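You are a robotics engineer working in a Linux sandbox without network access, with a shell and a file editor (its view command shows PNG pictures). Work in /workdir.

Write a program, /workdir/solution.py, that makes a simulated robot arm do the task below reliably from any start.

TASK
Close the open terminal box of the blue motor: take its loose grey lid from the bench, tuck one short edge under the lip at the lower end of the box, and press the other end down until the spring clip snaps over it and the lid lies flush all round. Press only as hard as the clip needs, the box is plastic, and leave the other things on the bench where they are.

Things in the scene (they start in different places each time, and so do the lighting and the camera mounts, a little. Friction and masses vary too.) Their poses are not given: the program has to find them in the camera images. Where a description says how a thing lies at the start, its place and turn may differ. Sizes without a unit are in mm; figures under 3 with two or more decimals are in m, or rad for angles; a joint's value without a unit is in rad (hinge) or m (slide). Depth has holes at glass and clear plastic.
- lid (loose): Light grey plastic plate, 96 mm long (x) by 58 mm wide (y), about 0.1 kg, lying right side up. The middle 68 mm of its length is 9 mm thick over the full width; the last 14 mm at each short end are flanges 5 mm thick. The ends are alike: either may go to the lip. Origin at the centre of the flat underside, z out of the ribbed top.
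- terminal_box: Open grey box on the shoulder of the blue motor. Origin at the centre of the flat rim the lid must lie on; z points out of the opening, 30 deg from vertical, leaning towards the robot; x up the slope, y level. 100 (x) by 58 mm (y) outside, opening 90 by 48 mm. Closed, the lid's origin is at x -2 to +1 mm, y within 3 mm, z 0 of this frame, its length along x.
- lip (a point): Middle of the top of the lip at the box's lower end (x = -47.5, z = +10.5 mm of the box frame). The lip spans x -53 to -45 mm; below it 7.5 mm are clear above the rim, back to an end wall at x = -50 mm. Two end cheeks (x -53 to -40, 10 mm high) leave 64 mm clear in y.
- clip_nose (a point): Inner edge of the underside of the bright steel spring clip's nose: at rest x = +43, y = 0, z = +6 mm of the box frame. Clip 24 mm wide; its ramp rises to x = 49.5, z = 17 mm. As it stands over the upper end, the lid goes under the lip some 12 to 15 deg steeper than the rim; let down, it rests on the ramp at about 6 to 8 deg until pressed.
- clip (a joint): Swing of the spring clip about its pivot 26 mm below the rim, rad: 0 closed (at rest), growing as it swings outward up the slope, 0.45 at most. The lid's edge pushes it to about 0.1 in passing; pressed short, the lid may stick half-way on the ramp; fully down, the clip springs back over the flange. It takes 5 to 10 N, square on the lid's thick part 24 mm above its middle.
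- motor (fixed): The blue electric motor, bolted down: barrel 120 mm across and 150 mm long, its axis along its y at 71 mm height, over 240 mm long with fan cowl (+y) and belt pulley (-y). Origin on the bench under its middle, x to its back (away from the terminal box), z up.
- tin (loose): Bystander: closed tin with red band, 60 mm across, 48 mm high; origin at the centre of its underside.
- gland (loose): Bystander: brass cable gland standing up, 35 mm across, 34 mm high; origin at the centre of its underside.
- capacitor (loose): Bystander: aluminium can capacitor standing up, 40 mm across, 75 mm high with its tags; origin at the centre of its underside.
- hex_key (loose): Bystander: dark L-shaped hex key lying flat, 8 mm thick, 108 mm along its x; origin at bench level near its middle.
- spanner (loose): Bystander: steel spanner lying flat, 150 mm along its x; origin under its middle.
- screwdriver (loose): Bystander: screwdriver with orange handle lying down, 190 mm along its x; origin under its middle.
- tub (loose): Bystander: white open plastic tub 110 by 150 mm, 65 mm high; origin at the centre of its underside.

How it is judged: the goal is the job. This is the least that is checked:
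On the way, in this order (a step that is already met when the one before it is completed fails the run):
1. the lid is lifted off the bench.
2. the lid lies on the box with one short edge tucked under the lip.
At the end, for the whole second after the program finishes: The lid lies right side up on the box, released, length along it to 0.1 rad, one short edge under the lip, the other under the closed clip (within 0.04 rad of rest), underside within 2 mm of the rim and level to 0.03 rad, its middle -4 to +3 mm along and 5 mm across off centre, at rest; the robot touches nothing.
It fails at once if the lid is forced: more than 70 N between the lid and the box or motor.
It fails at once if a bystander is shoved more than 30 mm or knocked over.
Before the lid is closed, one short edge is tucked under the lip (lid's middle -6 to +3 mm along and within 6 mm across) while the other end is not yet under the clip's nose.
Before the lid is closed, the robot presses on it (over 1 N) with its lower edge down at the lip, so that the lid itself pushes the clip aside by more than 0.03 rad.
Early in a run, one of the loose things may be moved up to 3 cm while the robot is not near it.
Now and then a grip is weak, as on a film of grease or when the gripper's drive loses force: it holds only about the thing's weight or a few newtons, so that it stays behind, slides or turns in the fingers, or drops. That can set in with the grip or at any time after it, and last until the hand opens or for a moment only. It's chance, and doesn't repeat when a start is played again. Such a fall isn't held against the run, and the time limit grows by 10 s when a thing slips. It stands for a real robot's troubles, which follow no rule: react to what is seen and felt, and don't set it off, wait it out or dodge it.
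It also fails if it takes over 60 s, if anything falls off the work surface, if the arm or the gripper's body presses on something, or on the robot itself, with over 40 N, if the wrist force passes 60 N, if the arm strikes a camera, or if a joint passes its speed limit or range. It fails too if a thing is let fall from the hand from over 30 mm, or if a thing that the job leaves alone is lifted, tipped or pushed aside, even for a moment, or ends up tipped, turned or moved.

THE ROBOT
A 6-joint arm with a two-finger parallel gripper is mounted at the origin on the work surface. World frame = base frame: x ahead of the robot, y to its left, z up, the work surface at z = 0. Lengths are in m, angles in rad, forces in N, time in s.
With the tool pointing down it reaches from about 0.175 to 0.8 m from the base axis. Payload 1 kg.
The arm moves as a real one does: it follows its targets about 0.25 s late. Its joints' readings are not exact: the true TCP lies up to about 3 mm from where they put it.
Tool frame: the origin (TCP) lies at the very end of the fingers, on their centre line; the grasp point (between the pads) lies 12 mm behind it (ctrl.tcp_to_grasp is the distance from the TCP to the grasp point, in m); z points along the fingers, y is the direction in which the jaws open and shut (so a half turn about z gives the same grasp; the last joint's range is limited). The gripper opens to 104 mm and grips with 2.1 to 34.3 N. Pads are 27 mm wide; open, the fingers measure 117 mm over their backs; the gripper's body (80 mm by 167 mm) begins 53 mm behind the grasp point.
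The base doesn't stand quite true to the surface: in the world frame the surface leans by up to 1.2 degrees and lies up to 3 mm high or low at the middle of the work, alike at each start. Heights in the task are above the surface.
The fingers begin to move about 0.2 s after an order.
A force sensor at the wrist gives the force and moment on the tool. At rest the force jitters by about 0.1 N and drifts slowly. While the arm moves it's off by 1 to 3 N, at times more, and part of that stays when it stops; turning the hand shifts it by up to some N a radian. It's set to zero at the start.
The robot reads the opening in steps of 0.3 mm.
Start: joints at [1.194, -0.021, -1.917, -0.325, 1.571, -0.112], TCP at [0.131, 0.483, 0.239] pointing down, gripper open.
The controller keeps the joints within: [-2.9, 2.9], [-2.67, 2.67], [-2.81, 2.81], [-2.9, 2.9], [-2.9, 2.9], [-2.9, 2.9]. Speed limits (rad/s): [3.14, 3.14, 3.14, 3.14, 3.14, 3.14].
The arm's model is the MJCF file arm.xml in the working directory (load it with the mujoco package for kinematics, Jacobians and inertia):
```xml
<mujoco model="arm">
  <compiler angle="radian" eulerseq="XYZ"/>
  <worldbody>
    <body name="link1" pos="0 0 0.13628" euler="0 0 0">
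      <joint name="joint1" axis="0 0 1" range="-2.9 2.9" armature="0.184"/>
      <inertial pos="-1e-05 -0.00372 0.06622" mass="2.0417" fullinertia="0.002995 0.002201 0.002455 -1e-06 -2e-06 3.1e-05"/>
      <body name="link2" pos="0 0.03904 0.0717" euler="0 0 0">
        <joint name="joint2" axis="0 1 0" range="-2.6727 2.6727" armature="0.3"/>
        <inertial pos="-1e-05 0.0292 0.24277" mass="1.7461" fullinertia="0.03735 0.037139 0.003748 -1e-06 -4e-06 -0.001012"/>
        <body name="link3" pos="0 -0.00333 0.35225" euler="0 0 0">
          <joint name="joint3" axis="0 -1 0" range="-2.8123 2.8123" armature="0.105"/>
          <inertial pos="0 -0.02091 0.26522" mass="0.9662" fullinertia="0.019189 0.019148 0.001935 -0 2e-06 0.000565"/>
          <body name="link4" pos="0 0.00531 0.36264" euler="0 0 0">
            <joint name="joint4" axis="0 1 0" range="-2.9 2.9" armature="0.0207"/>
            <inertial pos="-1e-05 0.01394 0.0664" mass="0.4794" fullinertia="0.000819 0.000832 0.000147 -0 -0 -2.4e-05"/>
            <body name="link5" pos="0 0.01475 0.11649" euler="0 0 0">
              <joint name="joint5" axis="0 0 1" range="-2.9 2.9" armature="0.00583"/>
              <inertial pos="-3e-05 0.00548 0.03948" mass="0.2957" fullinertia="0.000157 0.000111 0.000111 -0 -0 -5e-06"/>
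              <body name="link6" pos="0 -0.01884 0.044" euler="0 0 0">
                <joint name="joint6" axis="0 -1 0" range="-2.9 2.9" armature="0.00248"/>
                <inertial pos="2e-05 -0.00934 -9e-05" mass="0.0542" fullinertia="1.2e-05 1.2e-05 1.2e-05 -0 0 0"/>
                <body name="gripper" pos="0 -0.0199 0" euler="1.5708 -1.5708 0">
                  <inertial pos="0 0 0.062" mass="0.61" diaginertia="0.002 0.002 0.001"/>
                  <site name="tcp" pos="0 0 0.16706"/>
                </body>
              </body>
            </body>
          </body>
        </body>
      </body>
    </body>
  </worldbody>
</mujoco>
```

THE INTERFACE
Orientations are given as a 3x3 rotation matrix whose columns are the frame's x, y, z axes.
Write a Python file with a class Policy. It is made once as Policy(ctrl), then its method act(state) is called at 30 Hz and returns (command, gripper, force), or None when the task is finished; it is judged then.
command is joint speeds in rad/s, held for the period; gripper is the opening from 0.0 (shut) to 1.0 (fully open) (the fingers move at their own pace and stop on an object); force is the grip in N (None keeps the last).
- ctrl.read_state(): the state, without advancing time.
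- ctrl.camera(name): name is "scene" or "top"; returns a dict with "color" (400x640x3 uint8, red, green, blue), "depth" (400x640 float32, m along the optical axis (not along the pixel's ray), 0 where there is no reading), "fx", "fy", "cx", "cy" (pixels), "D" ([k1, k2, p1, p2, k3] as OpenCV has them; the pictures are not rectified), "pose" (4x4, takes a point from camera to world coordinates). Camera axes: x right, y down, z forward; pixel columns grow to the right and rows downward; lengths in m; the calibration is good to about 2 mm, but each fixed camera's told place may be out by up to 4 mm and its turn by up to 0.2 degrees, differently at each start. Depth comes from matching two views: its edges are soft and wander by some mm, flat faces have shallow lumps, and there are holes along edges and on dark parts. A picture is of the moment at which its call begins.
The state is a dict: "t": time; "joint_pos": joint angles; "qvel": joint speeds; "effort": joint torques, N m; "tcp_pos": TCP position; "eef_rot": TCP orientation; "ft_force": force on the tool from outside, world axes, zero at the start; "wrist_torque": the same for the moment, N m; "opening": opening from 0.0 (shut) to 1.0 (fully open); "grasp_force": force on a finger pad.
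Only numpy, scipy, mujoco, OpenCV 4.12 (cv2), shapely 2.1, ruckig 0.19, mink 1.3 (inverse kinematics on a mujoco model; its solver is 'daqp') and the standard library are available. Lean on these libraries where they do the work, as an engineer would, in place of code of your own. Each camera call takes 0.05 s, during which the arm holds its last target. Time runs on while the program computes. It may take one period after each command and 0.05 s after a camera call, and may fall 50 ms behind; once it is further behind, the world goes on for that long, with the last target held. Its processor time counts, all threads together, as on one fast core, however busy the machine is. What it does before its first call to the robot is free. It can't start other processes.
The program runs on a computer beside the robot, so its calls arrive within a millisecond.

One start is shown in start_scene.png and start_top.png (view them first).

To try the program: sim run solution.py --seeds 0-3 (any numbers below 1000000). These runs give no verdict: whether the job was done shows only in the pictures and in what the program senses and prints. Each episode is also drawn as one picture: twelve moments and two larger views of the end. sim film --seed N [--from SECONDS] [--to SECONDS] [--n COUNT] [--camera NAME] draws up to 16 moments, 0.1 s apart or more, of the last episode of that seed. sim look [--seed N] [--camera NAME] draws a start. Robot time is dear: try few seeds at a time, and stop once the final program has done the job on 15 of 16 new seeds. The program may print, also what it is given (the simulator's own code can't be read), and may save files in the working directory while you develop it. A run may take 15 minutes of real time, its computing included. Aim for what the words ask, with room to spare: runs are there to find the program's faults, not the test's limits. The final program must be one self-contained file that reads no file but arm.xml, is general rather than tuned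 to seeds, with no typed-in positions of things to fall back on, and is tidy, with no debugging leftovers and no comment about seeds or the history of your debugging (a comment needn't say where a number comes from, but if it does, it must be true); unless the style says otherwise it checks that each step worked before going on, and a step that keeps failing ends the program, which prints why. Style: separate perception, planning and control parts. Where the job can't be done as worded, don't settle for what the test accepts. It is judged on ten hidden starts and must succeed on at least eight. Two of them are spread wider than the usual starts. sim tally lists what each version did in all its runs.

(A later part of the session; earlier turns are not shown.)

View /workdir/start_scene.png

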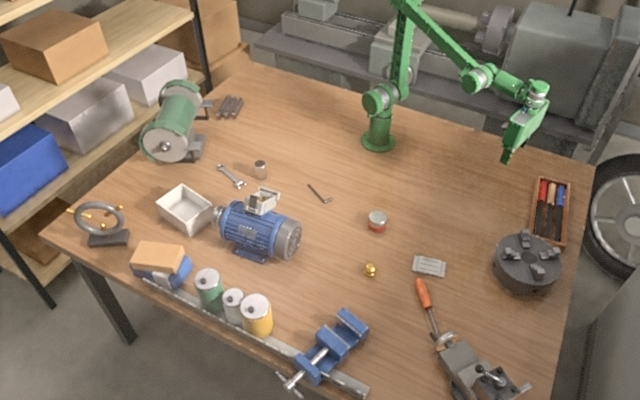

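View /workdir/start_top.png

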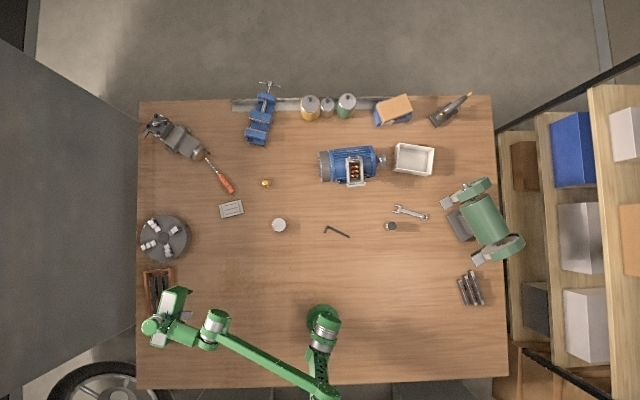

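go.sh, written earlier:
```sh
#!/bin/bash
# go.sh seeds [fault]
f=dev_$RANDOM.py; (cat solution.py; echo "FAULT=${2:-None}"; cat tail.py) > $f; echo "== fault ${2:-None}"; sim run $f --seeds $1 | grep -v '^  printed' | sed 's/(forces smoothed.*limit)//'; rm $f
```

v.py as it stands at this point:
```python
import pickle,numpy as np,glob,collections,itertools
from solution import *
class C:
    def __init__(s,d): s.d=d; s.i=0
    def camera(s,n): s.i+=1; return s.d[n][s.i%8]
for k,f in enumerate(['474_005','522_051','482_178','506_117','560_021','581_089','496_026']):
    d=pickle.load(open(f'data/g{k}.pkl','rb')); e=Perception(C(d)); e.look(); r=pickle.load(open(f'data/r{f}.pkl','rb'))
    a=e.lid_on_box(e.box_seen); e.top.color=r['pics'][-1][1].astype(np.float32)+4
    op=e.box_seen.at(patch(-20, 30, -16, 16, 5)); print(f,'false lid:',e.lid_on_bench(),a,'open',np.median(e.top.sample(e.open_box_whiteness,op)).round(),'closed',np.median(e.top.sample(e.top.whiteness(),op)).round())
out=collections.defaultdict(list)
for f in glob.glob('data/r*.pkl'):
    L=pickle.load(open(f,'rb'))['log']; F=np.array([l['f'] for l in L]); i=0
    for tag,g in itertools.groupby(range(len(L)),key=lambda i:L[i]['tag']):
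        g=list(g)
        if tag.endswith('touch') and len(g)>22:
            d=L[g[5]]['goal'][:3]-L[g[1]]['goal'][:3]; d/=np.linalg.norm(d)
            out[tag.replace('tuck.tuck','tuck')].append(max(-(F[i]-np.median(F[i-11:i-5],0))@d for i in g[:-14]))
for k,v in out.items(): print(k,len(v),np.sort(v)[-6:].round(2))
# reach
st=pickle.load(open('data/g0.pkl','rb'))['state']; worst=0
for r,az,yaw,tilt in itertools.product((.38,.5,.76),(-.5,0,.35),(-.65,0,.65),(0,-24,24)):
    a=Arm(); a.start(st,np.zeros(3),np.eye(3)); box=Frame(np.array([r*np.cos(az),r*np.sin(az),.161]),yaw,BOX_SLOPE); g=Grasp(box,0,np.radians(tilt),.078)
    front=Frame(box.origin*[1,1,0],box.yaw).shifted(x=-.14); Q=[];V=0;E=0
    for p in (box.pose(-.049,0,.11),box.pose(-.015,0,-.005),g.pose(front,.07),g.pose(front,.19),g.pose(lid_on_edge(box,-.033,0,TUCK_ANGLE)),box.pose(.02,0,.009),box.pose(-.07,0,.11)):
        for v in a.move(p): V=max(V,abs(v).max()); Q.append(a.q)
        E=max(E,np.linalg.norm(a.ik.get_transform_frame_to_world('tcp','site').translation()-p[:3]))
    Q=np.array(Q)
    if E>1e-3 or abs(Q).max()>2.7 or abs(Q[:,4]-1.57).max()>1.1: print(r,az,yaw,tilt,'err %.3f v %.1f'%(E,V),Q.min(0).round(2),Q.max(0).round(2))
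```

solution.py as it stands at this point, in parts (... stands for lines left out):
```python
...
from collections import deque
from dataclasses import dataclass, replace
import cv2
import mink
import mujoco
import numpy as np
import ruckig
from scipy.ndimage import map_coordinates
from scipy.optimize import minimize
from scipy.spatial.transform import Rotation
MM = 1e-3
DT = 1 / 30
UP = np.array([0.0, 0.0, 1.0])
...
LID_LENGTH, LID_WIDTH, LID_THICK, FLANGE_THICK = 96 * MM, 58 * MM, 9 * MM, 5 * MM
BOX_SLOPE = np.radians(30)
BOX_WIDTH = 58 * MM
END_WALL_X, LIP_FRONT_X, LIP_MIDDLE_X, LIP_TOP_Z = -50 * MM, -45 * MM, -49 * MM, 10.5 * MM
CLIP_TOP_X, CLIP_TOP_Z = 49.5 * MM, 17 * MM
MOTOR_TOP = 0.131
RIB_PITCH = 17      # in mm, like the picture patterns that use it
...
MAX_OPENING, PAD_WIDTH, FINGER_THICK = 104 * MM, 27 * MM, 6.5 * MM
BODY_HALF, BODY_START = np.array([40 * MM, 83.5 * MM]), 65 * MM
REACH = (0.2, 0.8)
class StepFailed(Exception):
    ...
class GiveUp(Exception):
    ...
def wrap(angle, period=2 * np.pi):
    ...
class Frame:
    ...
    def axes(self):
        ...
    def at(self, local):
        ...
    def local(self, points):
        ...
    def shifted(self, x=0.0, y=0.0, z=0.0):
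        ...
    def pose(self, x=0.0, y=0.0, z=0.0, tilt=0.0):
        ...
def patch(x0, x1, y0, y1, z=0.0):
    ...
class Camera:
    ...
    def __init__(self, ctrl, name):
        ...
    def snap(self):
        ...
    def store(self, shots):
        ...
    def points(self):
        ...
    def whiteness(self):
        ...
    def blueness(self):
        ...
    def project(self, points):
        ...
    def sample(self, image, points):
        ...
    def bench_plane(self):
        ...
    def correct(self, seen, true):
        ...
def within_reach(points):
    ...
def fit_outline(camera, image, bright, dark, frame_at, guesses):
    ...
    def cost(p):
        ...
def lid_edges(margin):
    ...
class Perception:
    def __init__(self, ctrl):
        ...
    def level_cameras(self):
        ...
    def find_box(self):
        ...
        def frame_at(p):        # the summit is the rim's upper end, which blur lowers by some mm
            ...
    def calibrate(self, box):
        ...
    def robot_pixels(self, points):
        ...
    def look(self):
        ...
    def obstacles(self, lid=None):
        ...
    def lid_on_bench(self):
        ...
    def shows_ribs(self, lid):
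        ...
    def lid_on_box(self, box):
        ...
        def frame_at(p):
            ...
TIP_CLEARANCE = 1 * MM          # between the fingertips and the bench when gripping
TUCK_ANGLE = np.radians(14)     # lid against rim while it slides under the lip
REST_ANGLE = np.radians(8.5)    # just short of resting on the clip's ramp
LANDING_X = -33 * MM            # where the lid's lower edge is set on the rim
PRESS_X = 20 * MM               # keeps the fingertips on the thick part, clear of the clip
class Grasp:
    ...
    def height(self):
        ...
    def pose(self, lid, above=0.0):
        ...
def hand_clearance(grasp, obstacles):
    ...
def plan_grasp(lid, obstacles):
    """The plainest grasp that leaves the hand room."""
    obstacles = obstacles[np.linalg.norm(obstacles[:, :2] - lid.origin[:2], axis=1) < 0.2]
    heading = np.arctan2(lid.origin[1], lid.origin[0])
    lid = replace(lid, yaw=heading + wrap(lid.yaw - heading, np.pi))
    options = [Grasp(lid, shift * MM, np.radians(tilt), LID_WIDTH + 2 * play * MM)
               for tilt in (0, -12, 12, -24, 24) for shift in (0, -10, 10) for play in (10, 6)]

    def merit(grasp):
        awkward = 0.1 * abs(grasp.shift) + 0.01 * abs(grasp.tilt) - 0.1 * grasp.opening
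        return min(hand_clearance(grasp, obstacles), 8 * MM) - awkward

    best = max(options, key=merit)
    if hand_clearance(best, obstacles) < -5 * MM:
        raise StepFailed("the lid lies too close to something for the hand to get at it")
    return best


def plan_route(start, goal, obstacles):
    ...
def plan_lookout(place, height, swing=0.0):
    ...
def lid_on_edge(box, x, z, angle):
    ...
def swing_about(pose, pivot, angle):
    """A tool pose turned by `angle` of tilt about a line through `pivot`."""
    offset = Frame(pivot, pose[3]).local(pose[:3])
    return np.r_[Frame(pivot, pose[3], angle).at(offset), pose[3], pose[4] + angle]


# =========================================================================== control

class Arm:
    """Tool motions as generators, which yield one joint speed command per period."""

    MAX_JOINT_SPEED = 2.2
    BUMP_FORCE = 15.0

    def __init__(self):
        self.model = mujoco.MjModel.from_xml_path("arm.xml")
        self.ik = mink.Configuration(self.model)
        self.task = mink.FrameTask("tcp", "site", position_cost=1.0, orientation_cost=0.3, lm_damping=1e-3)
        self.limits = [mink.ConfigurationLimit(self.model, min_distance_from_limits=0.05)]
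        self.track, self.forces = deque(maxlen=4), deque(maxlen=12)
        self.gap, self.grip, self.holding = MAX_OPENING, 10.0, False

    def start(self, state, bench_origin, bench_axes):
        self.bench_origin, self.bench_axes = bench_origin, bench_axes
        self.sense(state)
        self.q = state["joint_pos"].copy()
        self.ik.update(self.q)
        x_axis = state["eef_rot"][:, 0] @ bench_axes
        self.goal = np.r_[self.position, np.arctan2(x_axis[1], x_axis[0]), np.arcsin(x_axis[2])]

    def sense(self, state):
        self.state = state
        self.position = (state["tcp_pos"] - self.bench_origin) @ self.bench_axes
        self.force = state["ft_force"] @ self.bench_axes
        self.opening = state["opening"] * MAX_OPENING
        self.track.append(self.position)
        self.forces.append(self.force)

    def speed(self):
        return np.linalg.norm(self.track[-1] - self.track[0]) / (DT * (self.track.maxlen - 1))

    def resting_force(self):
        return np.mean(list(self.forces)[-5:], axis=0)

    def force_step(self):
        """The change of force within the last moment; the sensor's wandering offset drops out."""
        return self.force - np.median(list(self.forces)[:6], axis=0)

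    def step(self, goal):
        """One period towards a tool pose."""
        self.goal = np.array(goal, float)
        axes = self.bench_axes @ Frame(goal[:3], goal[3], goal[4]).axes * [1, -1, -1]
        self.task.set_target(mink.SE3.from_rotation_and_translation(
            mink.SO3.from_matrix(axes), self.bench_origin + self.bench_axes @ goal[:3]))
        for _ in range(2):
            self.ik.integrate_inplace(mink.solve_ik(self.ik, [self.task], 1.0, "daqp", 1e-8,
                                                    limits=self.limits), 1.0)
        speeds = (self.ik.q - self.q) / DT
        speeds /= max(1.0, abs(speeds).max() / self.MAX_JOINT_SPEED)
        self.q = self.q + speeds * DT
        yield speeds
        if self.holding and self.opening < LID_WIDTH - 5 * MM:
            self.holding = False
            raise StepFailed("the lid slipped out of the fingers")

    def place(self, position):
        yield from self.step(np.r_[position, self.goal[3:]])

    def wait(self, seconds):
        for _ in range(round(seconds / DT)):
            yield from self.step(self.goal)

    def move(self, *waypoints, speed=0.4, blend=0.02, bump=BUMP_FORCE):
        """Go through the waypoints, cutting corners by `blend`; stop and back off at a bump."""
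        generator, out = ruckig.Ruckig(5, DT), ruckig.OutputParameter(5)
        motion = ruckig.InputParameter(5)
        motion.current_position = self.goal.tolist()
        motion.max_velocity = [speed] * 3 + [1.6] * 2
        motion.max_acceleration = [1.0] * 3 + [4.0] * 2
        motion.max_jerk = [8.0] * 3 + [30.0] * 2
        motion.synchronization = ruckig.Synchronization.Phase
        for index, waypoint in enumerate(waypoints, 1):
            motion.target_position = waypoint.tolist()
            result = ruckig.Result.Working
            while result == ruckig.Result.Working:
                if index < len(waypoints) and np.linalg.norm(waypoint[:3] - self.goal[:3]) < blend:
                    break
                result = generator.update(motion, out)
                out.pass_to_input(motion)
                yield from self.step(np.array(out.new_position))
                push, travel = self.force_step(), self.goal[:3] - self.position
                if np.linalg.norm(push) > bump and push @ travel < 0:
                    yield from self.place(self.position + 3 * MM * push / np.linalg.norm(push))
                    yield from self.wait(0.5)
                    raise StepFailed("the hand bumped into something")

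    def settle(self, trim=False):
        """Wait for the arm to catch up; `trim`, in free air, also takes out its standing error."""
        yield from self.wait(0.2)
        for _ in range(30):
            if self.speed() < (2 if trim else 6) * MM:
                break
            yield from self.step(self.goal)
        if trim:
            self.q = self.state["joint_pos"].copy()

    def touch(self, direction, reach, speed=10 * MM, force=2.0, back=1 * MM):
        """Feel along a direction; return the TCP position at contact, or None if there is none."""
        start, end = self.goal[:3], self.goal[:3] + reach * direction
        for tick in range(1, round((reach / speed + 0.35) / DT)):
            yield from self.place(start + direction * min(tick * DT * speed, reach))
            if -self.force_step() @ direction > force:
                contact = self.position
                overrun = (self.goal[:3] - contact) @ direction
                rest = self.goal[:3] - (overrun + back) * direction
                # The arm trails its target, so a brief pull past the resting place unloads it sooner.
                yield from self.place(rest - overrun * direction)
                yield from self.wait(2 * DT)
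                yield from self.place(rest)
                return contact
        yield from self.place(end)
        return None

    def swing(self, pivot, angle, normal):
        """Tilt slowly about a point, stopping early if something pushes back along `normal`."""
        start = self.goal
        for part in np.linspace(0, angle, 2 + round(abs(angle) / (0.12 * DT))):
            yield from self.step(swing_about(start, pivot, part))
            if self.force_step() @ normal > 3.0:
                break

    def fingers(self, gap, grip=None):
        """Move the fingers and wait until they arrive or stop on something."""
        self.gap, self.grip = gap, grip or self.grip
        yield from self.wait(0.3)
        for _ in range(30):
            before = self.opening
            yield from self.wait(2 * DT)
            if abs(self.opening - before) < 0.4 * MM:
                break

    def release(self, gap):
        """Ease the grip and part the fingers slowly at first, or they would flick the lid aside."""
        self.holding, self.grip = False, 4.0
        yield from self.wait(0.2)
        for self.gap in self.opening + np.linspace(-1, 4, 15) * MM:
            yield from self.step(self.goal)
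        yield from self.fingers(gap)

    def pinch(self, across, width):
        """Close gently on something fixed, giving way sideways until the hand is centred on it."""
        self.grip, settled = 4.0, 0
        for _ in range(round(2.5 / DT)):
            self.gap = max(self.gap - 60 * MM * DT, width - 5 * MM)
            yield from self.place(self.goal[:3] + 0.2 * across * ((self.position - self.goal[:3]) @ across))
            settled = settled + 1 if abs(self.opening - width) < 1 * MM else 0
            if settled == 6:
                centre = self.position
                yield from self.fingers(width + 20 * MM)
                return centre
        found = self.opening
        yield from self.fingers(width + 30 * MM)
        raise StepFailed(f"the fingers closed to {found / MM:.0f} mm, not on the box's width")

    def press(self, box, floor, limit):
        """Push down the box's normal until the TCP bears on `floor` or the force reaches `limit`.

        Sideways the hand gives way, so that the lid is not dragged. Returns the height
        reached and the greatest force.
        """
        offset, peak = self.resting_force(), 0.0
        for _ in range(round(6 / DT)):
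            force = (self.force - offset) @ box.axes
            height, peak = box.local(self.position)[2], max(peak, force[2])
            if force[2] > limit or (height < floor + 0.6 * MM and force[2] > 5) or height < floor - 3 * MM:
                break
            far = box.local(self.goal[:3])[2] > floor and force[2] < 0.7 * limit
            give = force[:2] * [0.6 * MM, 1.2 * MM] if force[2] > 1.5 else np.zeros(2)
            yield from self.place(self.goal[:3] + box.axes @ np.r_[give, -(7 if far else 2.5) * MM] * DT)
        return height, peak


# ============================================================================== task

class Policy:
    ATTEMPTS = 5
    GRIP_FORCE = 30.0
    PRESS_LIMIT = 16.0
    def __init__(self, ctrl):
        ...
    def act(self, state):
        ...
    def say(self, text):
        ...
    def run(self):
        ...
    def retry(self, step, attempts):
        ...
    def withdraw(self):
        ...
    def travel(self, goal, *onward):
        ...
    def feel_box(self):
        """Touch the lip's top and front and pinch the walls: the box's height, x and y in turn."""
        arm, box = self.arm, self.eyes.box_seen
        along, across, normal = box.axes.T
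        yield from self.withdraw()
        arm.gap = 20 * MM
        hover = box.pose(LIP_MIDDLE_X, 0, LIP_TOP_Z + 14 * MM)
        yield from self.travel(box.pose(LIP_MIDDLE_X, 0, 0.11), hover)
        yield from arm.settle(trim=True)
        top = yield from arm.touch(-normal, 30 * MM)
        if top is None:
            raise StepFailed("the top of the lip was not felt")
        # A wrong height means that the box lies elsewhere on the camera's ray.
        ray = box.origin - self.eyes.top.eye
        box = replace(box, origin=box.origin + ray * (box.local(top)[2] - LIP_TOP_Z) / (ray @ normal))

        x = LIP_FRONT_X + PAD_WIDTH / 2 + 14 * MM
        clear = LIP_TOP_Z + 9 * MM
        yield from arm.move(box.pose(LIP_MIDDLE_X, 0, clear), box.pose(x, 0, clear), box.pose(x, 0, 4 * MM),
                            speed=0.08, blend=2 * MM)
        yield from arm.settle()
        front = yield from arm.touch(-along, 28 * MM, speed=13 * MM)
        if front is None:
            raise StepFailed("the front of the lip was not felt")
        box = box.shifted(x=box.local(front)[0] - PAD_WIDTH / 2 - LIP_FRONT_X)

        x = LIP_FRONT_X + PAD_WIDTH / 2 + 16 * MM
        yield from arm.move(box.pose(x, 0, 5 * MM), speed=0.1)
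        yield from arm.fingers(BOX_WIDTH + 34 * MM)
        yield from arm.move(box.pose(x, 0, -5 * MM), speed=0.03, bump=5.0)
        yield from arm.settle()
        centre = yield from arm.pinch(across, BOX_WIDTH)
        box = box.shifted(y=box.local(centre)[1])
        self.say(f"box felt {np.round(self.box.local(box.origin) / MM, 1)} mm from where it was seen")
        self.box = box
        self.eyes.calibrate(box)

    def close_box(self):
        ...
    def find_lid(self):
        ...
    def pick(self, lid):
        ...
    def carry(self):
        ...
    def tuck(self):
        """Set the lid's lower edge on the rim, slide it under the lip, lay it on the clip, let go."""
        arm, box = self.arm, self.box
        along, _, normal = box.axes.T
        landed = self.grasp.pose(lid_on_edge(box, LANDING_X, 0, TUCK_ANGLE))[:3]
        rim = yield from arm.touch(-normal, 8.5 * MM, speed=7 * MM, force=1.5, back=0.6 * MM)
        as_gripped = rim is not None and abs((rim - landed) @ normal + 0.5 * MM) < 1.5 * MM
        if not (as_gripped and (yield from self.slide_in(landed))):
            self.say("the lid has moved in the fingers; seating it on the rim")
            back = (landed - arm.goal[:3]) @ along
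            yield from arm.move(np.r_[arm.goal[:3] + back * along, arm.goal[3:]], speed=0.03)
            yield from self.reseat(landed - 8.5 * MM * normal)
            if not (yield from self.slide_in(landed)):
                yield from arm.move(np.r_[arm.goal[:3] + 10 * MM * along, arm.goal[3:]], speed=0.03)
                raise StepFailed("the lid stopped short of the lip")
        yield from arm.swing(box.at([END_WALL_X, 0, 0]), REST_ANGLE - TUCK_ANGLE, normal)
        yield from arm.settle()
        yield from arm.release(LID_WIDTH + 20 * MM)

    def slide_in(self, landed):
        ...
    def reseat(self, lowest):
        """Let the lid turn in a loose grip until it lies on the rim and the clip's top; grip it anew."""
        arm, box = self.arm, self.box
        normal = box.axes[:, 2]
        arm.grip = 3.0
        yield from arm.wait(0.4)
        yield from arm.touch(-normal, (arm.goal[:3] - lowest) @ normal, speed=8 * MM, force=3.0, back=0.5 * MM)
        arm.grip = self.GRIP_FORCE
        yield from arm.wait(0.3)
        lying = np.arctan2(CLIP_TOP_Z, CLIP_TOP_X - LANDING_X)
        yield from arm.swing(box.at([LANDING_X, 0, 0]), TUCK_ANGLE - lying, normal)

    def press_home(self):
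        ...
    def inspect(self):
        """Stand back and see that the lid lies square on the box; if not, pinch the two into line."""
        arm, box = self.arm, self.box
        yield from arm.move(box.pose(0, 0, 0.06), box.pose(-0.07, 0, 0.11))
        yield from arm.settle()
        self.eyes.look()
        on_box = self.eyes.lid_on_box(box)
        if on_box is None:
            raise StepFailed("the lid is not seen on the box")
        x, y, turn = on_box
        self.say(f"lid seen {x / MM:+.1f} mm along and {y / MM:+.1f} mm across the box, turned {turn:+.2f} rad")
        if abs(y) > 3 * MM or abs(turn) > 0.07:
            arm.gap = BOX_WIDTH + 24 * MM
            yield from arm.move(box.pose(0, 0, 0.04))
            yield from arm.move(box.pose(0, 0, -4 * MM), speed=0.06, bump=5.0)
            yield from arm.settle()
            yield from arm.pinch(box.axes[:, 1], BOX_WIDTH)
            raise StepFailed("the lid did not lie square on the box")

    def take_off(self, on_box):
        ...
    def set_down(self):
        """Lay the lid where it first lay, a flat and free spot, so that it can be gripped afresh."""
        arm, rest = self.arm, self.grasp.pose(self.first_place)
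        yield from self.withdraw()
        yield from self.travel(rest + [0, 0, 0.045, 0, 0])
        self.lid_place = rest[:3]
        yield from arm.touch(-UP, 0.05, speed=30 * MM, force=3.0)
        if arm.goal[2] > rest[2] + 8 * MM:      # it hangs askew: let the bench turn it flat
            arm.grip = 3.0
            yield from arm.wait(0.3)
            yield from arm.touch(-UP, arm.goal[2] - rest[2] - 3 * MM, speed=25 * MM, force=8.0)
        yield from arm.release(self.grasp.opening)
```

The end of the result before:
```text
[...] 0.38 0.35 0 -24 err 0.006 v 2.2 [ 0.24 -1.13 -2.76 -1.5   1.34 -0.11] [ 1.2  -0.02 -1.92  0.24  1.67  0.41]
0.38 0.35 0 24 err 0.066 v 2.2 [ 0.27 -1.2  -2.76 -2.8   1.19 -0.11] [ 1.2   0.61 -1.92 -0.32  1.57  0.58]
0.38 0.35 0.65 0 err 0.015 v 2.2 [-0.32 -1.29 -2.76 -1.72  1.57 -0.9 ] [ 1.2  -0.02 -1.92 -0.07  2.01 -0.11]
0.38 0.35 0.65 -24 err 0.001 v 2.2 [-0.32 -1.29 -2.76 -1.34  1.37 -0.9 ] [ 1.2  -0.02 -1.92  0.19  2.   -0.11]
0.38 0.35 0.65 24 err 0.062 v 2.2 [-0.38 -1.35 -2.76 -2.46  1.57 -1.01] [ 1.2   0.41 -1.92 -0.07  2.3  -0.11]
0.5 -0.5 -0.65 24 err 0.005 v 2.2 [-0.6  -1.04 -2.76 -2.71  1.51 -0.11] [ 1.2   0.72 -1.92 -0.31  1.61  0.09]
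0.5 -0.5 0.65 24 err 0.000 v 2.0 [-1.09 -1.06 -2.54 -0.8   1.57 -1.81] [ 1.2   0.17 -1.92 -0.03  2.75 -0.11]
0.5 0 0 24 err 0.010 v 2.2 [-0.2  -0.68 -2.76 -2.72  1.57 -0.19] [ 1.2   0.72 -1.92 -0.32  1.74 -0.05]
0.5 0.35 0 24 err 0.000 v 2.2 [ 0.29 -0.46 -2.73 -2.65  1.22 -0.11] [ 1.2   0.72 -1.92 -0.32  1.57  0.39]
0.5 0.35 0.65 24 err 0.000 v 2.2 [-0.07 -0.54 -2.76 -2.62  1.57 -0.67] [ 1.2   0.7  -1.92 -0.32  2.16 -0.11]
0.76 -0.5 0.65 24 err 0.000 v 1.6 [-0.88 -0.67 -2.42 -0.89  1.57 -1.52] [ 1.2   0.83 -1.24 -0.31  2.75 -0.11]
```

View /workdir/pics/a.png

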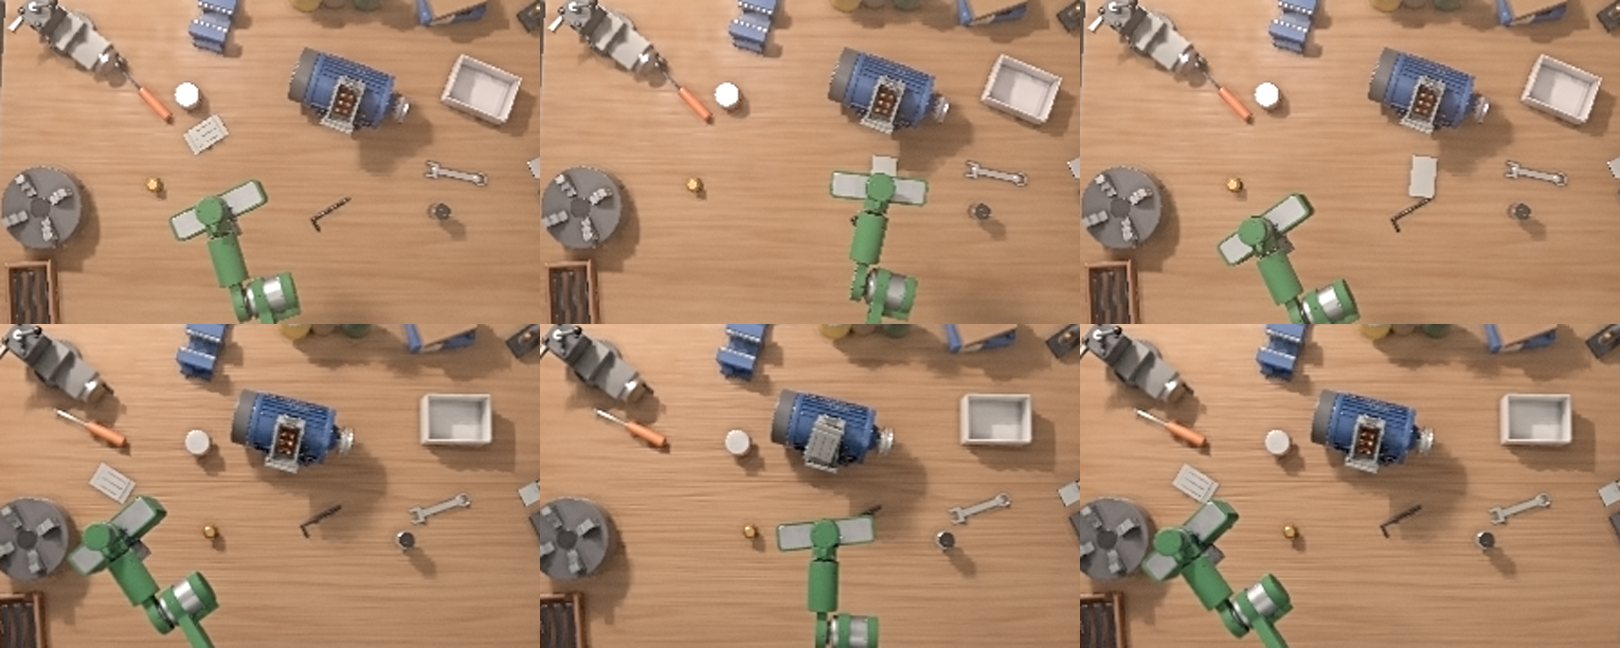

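```bash
cd /workdir; python - <<'E'
s=open('solution.py').read()
def rep(a,b,n=1):
    global s
    assert s.count(a)==n,(a,s.count(a)); s=s.replace(a,b)
rep('''        arm.grip = 3.0
        yield from arm.wait(0.4)
        yield from arm.touch(-normal, (arm.goal[:3] - lowest) @ normal, speed=8 * MM, force=3.0, back=0.5 * MM)
        arm.grip = self.GRIP_FORCE
        yield from arm.wait(0.3)
''','''        arm.grip = self.LOOSE_GRIP
        yield from arm.wait(0.2)
        yield from arm.touch(-normal, (arm.goal[:3] - lowest) @ normal, force=6.0)
        yield from arm.place(arm.position + 0.6 * MM * normal)
        arm.grip = self.GRIP_FORCE
        yield from arm.wait(0.3)
''')
rep('            arm.grip = 3.0\n','            arm.grip = self.LOOSE_GRIP\n')
rep('    GRIP_FORCE = 30.0\n','    GRIP_FORCE, LOOSE_GRIP = 30.0, 2.1\n')
rep('self.reseat(landed - 8.5 * MM * normal)','self.reseat(landed - 9 * MM * normal)')
rep('(0, -12, 12, -24, 24)','(0, -12, 12, -24)')
rep('''        yield from self.travel(box.pose(LIP_MIDDLE_X, 0, 0.11), hover)
''','''        yield from self.travel(np.r_[hover[:2], self.travel_height, hover[3:]], hover)
''')
rep('''        yield from arm.move(box.pose(0, 0, 0.06), box.pose(-0.07, 0, 0.11))
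        yield from arm.settle()
''','''        yield from arm.move(box.pose(PRESS_X, 0, 0.06), plan_lookout(box.origin, self.travel_height))
        yield from arm.wait(0.2)
''')
rep('''            yield from arm.move(box.pose(0, 0, 0.04))
''','''            yield from self.travel(box.pose(0, 0, 0.07))
''')
rep('''                    raise StepFailed("the hand bumped into something")
''','''                    raise StepFailed("the hand bumped into something")
        if np.linalg.norm(self.task.compute_error(self.ik)[:3]) > 2 * MM:
            raise StepFailed("a pose is out of the arm's reach")
''')
open('solution.py','w').write(s)
E
cat > v.py <<'E'
import pickle,numpy as np,glob,collections,itertools
from solution import *
st=pickle.load(open('data/g0.pkl','rb'))['state']
for r,az,yaw,tilt in itertools.product((.40,.43,.76),(-.5,0,.35),(-.6,0,.6),(0,-24,12)):
    a=Arm(); a.start(st,np.zeros(3),np.eye(3)); box=Frame(np.array([r*np.cos(az),r*np.sin(az),.161]),yaw,BOX_SLOPE); g=Grasp(box,0,np.radians(tilt),.078)
    front=Frame(box.origin*[1,1,0],box.yaw).shifted(x=-.14); Q=[]; h=box.pose(-.049,0,.024); h[2]=.24
    for i,p in enumerate((h,box.pose(-.049,0,.01),box.pose(-.015,0,.07),g.pose(front,.07),g.pose(front,.19),g.pose(lid_on_edge(box,-.033,0,TUCK_ANGLE)),g.pose(lid_on_edge(box,-.05,0,TUCK_ANGLE)),box.pose(.02,0,.009),plan_lookout(box.origin,.24))):
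        try:
            for v in a.move(p): Q.append(a.q)
        except StepFailed: print(r,az,yaw,tilt,'pose',i)
    if az==0 and yaw==0 and tilt==0: print(r,np.min(Q,0).round(2),np.max(Q,0).round(2))
M=collections.defaultdict(list)
for f in glob.glob('data/r*.pkl'):
    L=pickle.load(open(f,'rb'))['log']; F=np.array([l['f'] for l in L]); P=[np.linalg.norm(F[i]-np.median(F[max(i-25,0):i-12],0)) for i in range(14,len(L))]; i=int(np.argmax(P))+14
    print(f,round(max(P),1),L[i]['tag'],round(L[i]['t'],1))
E
python v.py;  ./go.sh 5-5 "('gap',2.0,.3)"; ./go.sh 8-8 "('pose',6,0)"
```

```text
0.4 -0.5 -0.6 0 pose 1
0.4 -0.5 -0.6 0 pose 3
0.4 -0.5 -0.6 0 pose 6
0.4 -0.5 -0.6 -24 pose 1
0.4 -0.5 -0.6 12 pose 1
0.4 -0.5 -0.6 12 pose 3
0.4 -0.5 0 12 pose 3
0.4 -0.5 0 12 pose 6
0.4 0 -0.6 12 pose 3
0.4 0 0 0 pose 1
0.4 0 0 0 pose 3
0.4 0 0 0 pose 6
0.4 [-0.24 -1.   -2.76 -2.05  1.57 -0.24] [ 1.2   0.1  -1.92  0.13  1.72 -0.01]
0.4 0 0 -24 pose 1
0.4 0 0 12 pose 1
0.4 0 0 12 pose 3
0.4 0 0 12 pose 6
0.4 0 0.6 12 pose 3
0.4 0 0.6 12 pose 6
0.4 0.35 0 0 pose 1
0.4 0.35 0 0 pose 3
0.4 0.35 0 -24 pose 1
0.4 0.35 0 12 pose 1
0.4 0.35 0 12 pose 3
0.4 0.35 0.6 0 pose 1
0.4 0.35 0.6 0 pose 3
0.4 0.35 0.6 0 pose 6
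0.4 0.35 0.6 -24 pose 1
0.4 0.35 0.6 12 pose 1
0.4 0.35 0.6 12 pose 3
0.4 0.35 0.6 12 pose 6
0.43 -0.5 -0.6 12 pose 3
0.43 -0.5 0 12 pose 3
0.43 [-0.22 -0.87 -2.75 -2.05  1.57 -0.22] [ 1.2   0.15 -1.92  0.03  1.71 -0.03]
0.43 0 0 12 pose 3
0.43 0.35 0 12 pose 3
0.43 0.35 0.6 12 pose 3
0.76 [-0.09 -0.22 -2.19 -1.57  1.57 -0.27] [ 1.2   0.75 -1.46 -0.29  1.66 -0.06]
data/r607_070.pkl 13.9 feel_box.touch 5.4
data/r580_091.pkl 16.8 pick.touch 26.6
data/r624_111.pkl 44.8 feel_box.withdraw.move 6.2
data/r506_117.pkl 17.0 feel_box.touch 5.4
data/r474_005.pkl 15.1 pick.touch 17.4
data/r589_054.pkl 10.6 feel_box.touch 5.7
data/r560_021.pkl 24.0 feel_box.pinch 10.6
data/r499_164.pkl 15.5 feel_box.touch 5.8
data/r567_049.pkl 14.0 set_down.touch 33.9
data/r653_155.pkl 10.1 feel_box.touch 5.1
data/r482_178.pkl 16.8 feel_box.touch 5.7
data/r522_051.pkl 9.2 feel_box.fingers 9.8
data/r647_005.pkl 9.8 feel_box.touch 4.8
data/r496_026.pkl 18.1 feel_box.touch 5.6
data/r528_066.pkl 21.0 feel_box.touch 5.6
data/r624_113.pkl 13.2 feel_box.touch 5.8
data/r492_175.pkl 17.3 feel_box.touch 5.5
data/r581_089.pkl 13.4 feel_box.touch 5.2
== fault ('gap',2.0,.3)
seed 5: ran (47.78 s, 0.23 s of it while the program computed)
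  peaks : {'wrist_N': 14.61, 'joint_speed': 0.66}
     11.4 s  box felt [2.7 0.  0.8] mm from where it was seen
     18.6 s  lid gripped +0 mm off its middle, hand tilted +0 deg
     21.2 s  failed: the lid slipped out of the fingers
     27.3 s  lid gripped +0 mm off its middle, hand tilted +0 deg
     32.5 s  the lid has moved in the fingers; seating it on the rim
     36.8 s  lid slid to -0.1 mm from the planned stop
     44.9 s  pressed from 16.3 to 9.0 mm above the rim with up to 5.4 N
     46.4 s  lid seen -1.8 mm along and +0.0 mm across the box, turned -0.01 rad
     46.4 s  the box is closed
    log 580_091
seed 5 drawn, picture: /workdir/pics/film_38_5.png
1 run
== fault ('pose',6,0)
seed 8: ran (39.74 s, 0.06 s of it while the program computed)
  peaks : {'wrist_N': 16.09, 'joint_speed': 0.63}
     11.5 s  box felt [ 1.   1.6 -0.8] mm from where it was seen
     18.6 s  lid gripped +0 mm off its middle, hand tilted +0 deg
     24.3 s  the lid has moved in the fingers; seating it on the rim
     29.1 s  lid slid to +0.7 mm from the planned stop
     36.9 s  pressed from 16.3 to 9.0 mm above the rim with up to 5.5 N
     38.4 s  lid seen -1.9 mm along and -1.4 mm across the box, turned +0.01 rad
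     38.4 s  the box is closed
    log 607_070
seed 8 drawn, picture: /workdir/pics/film_39_8.png
1 run
```

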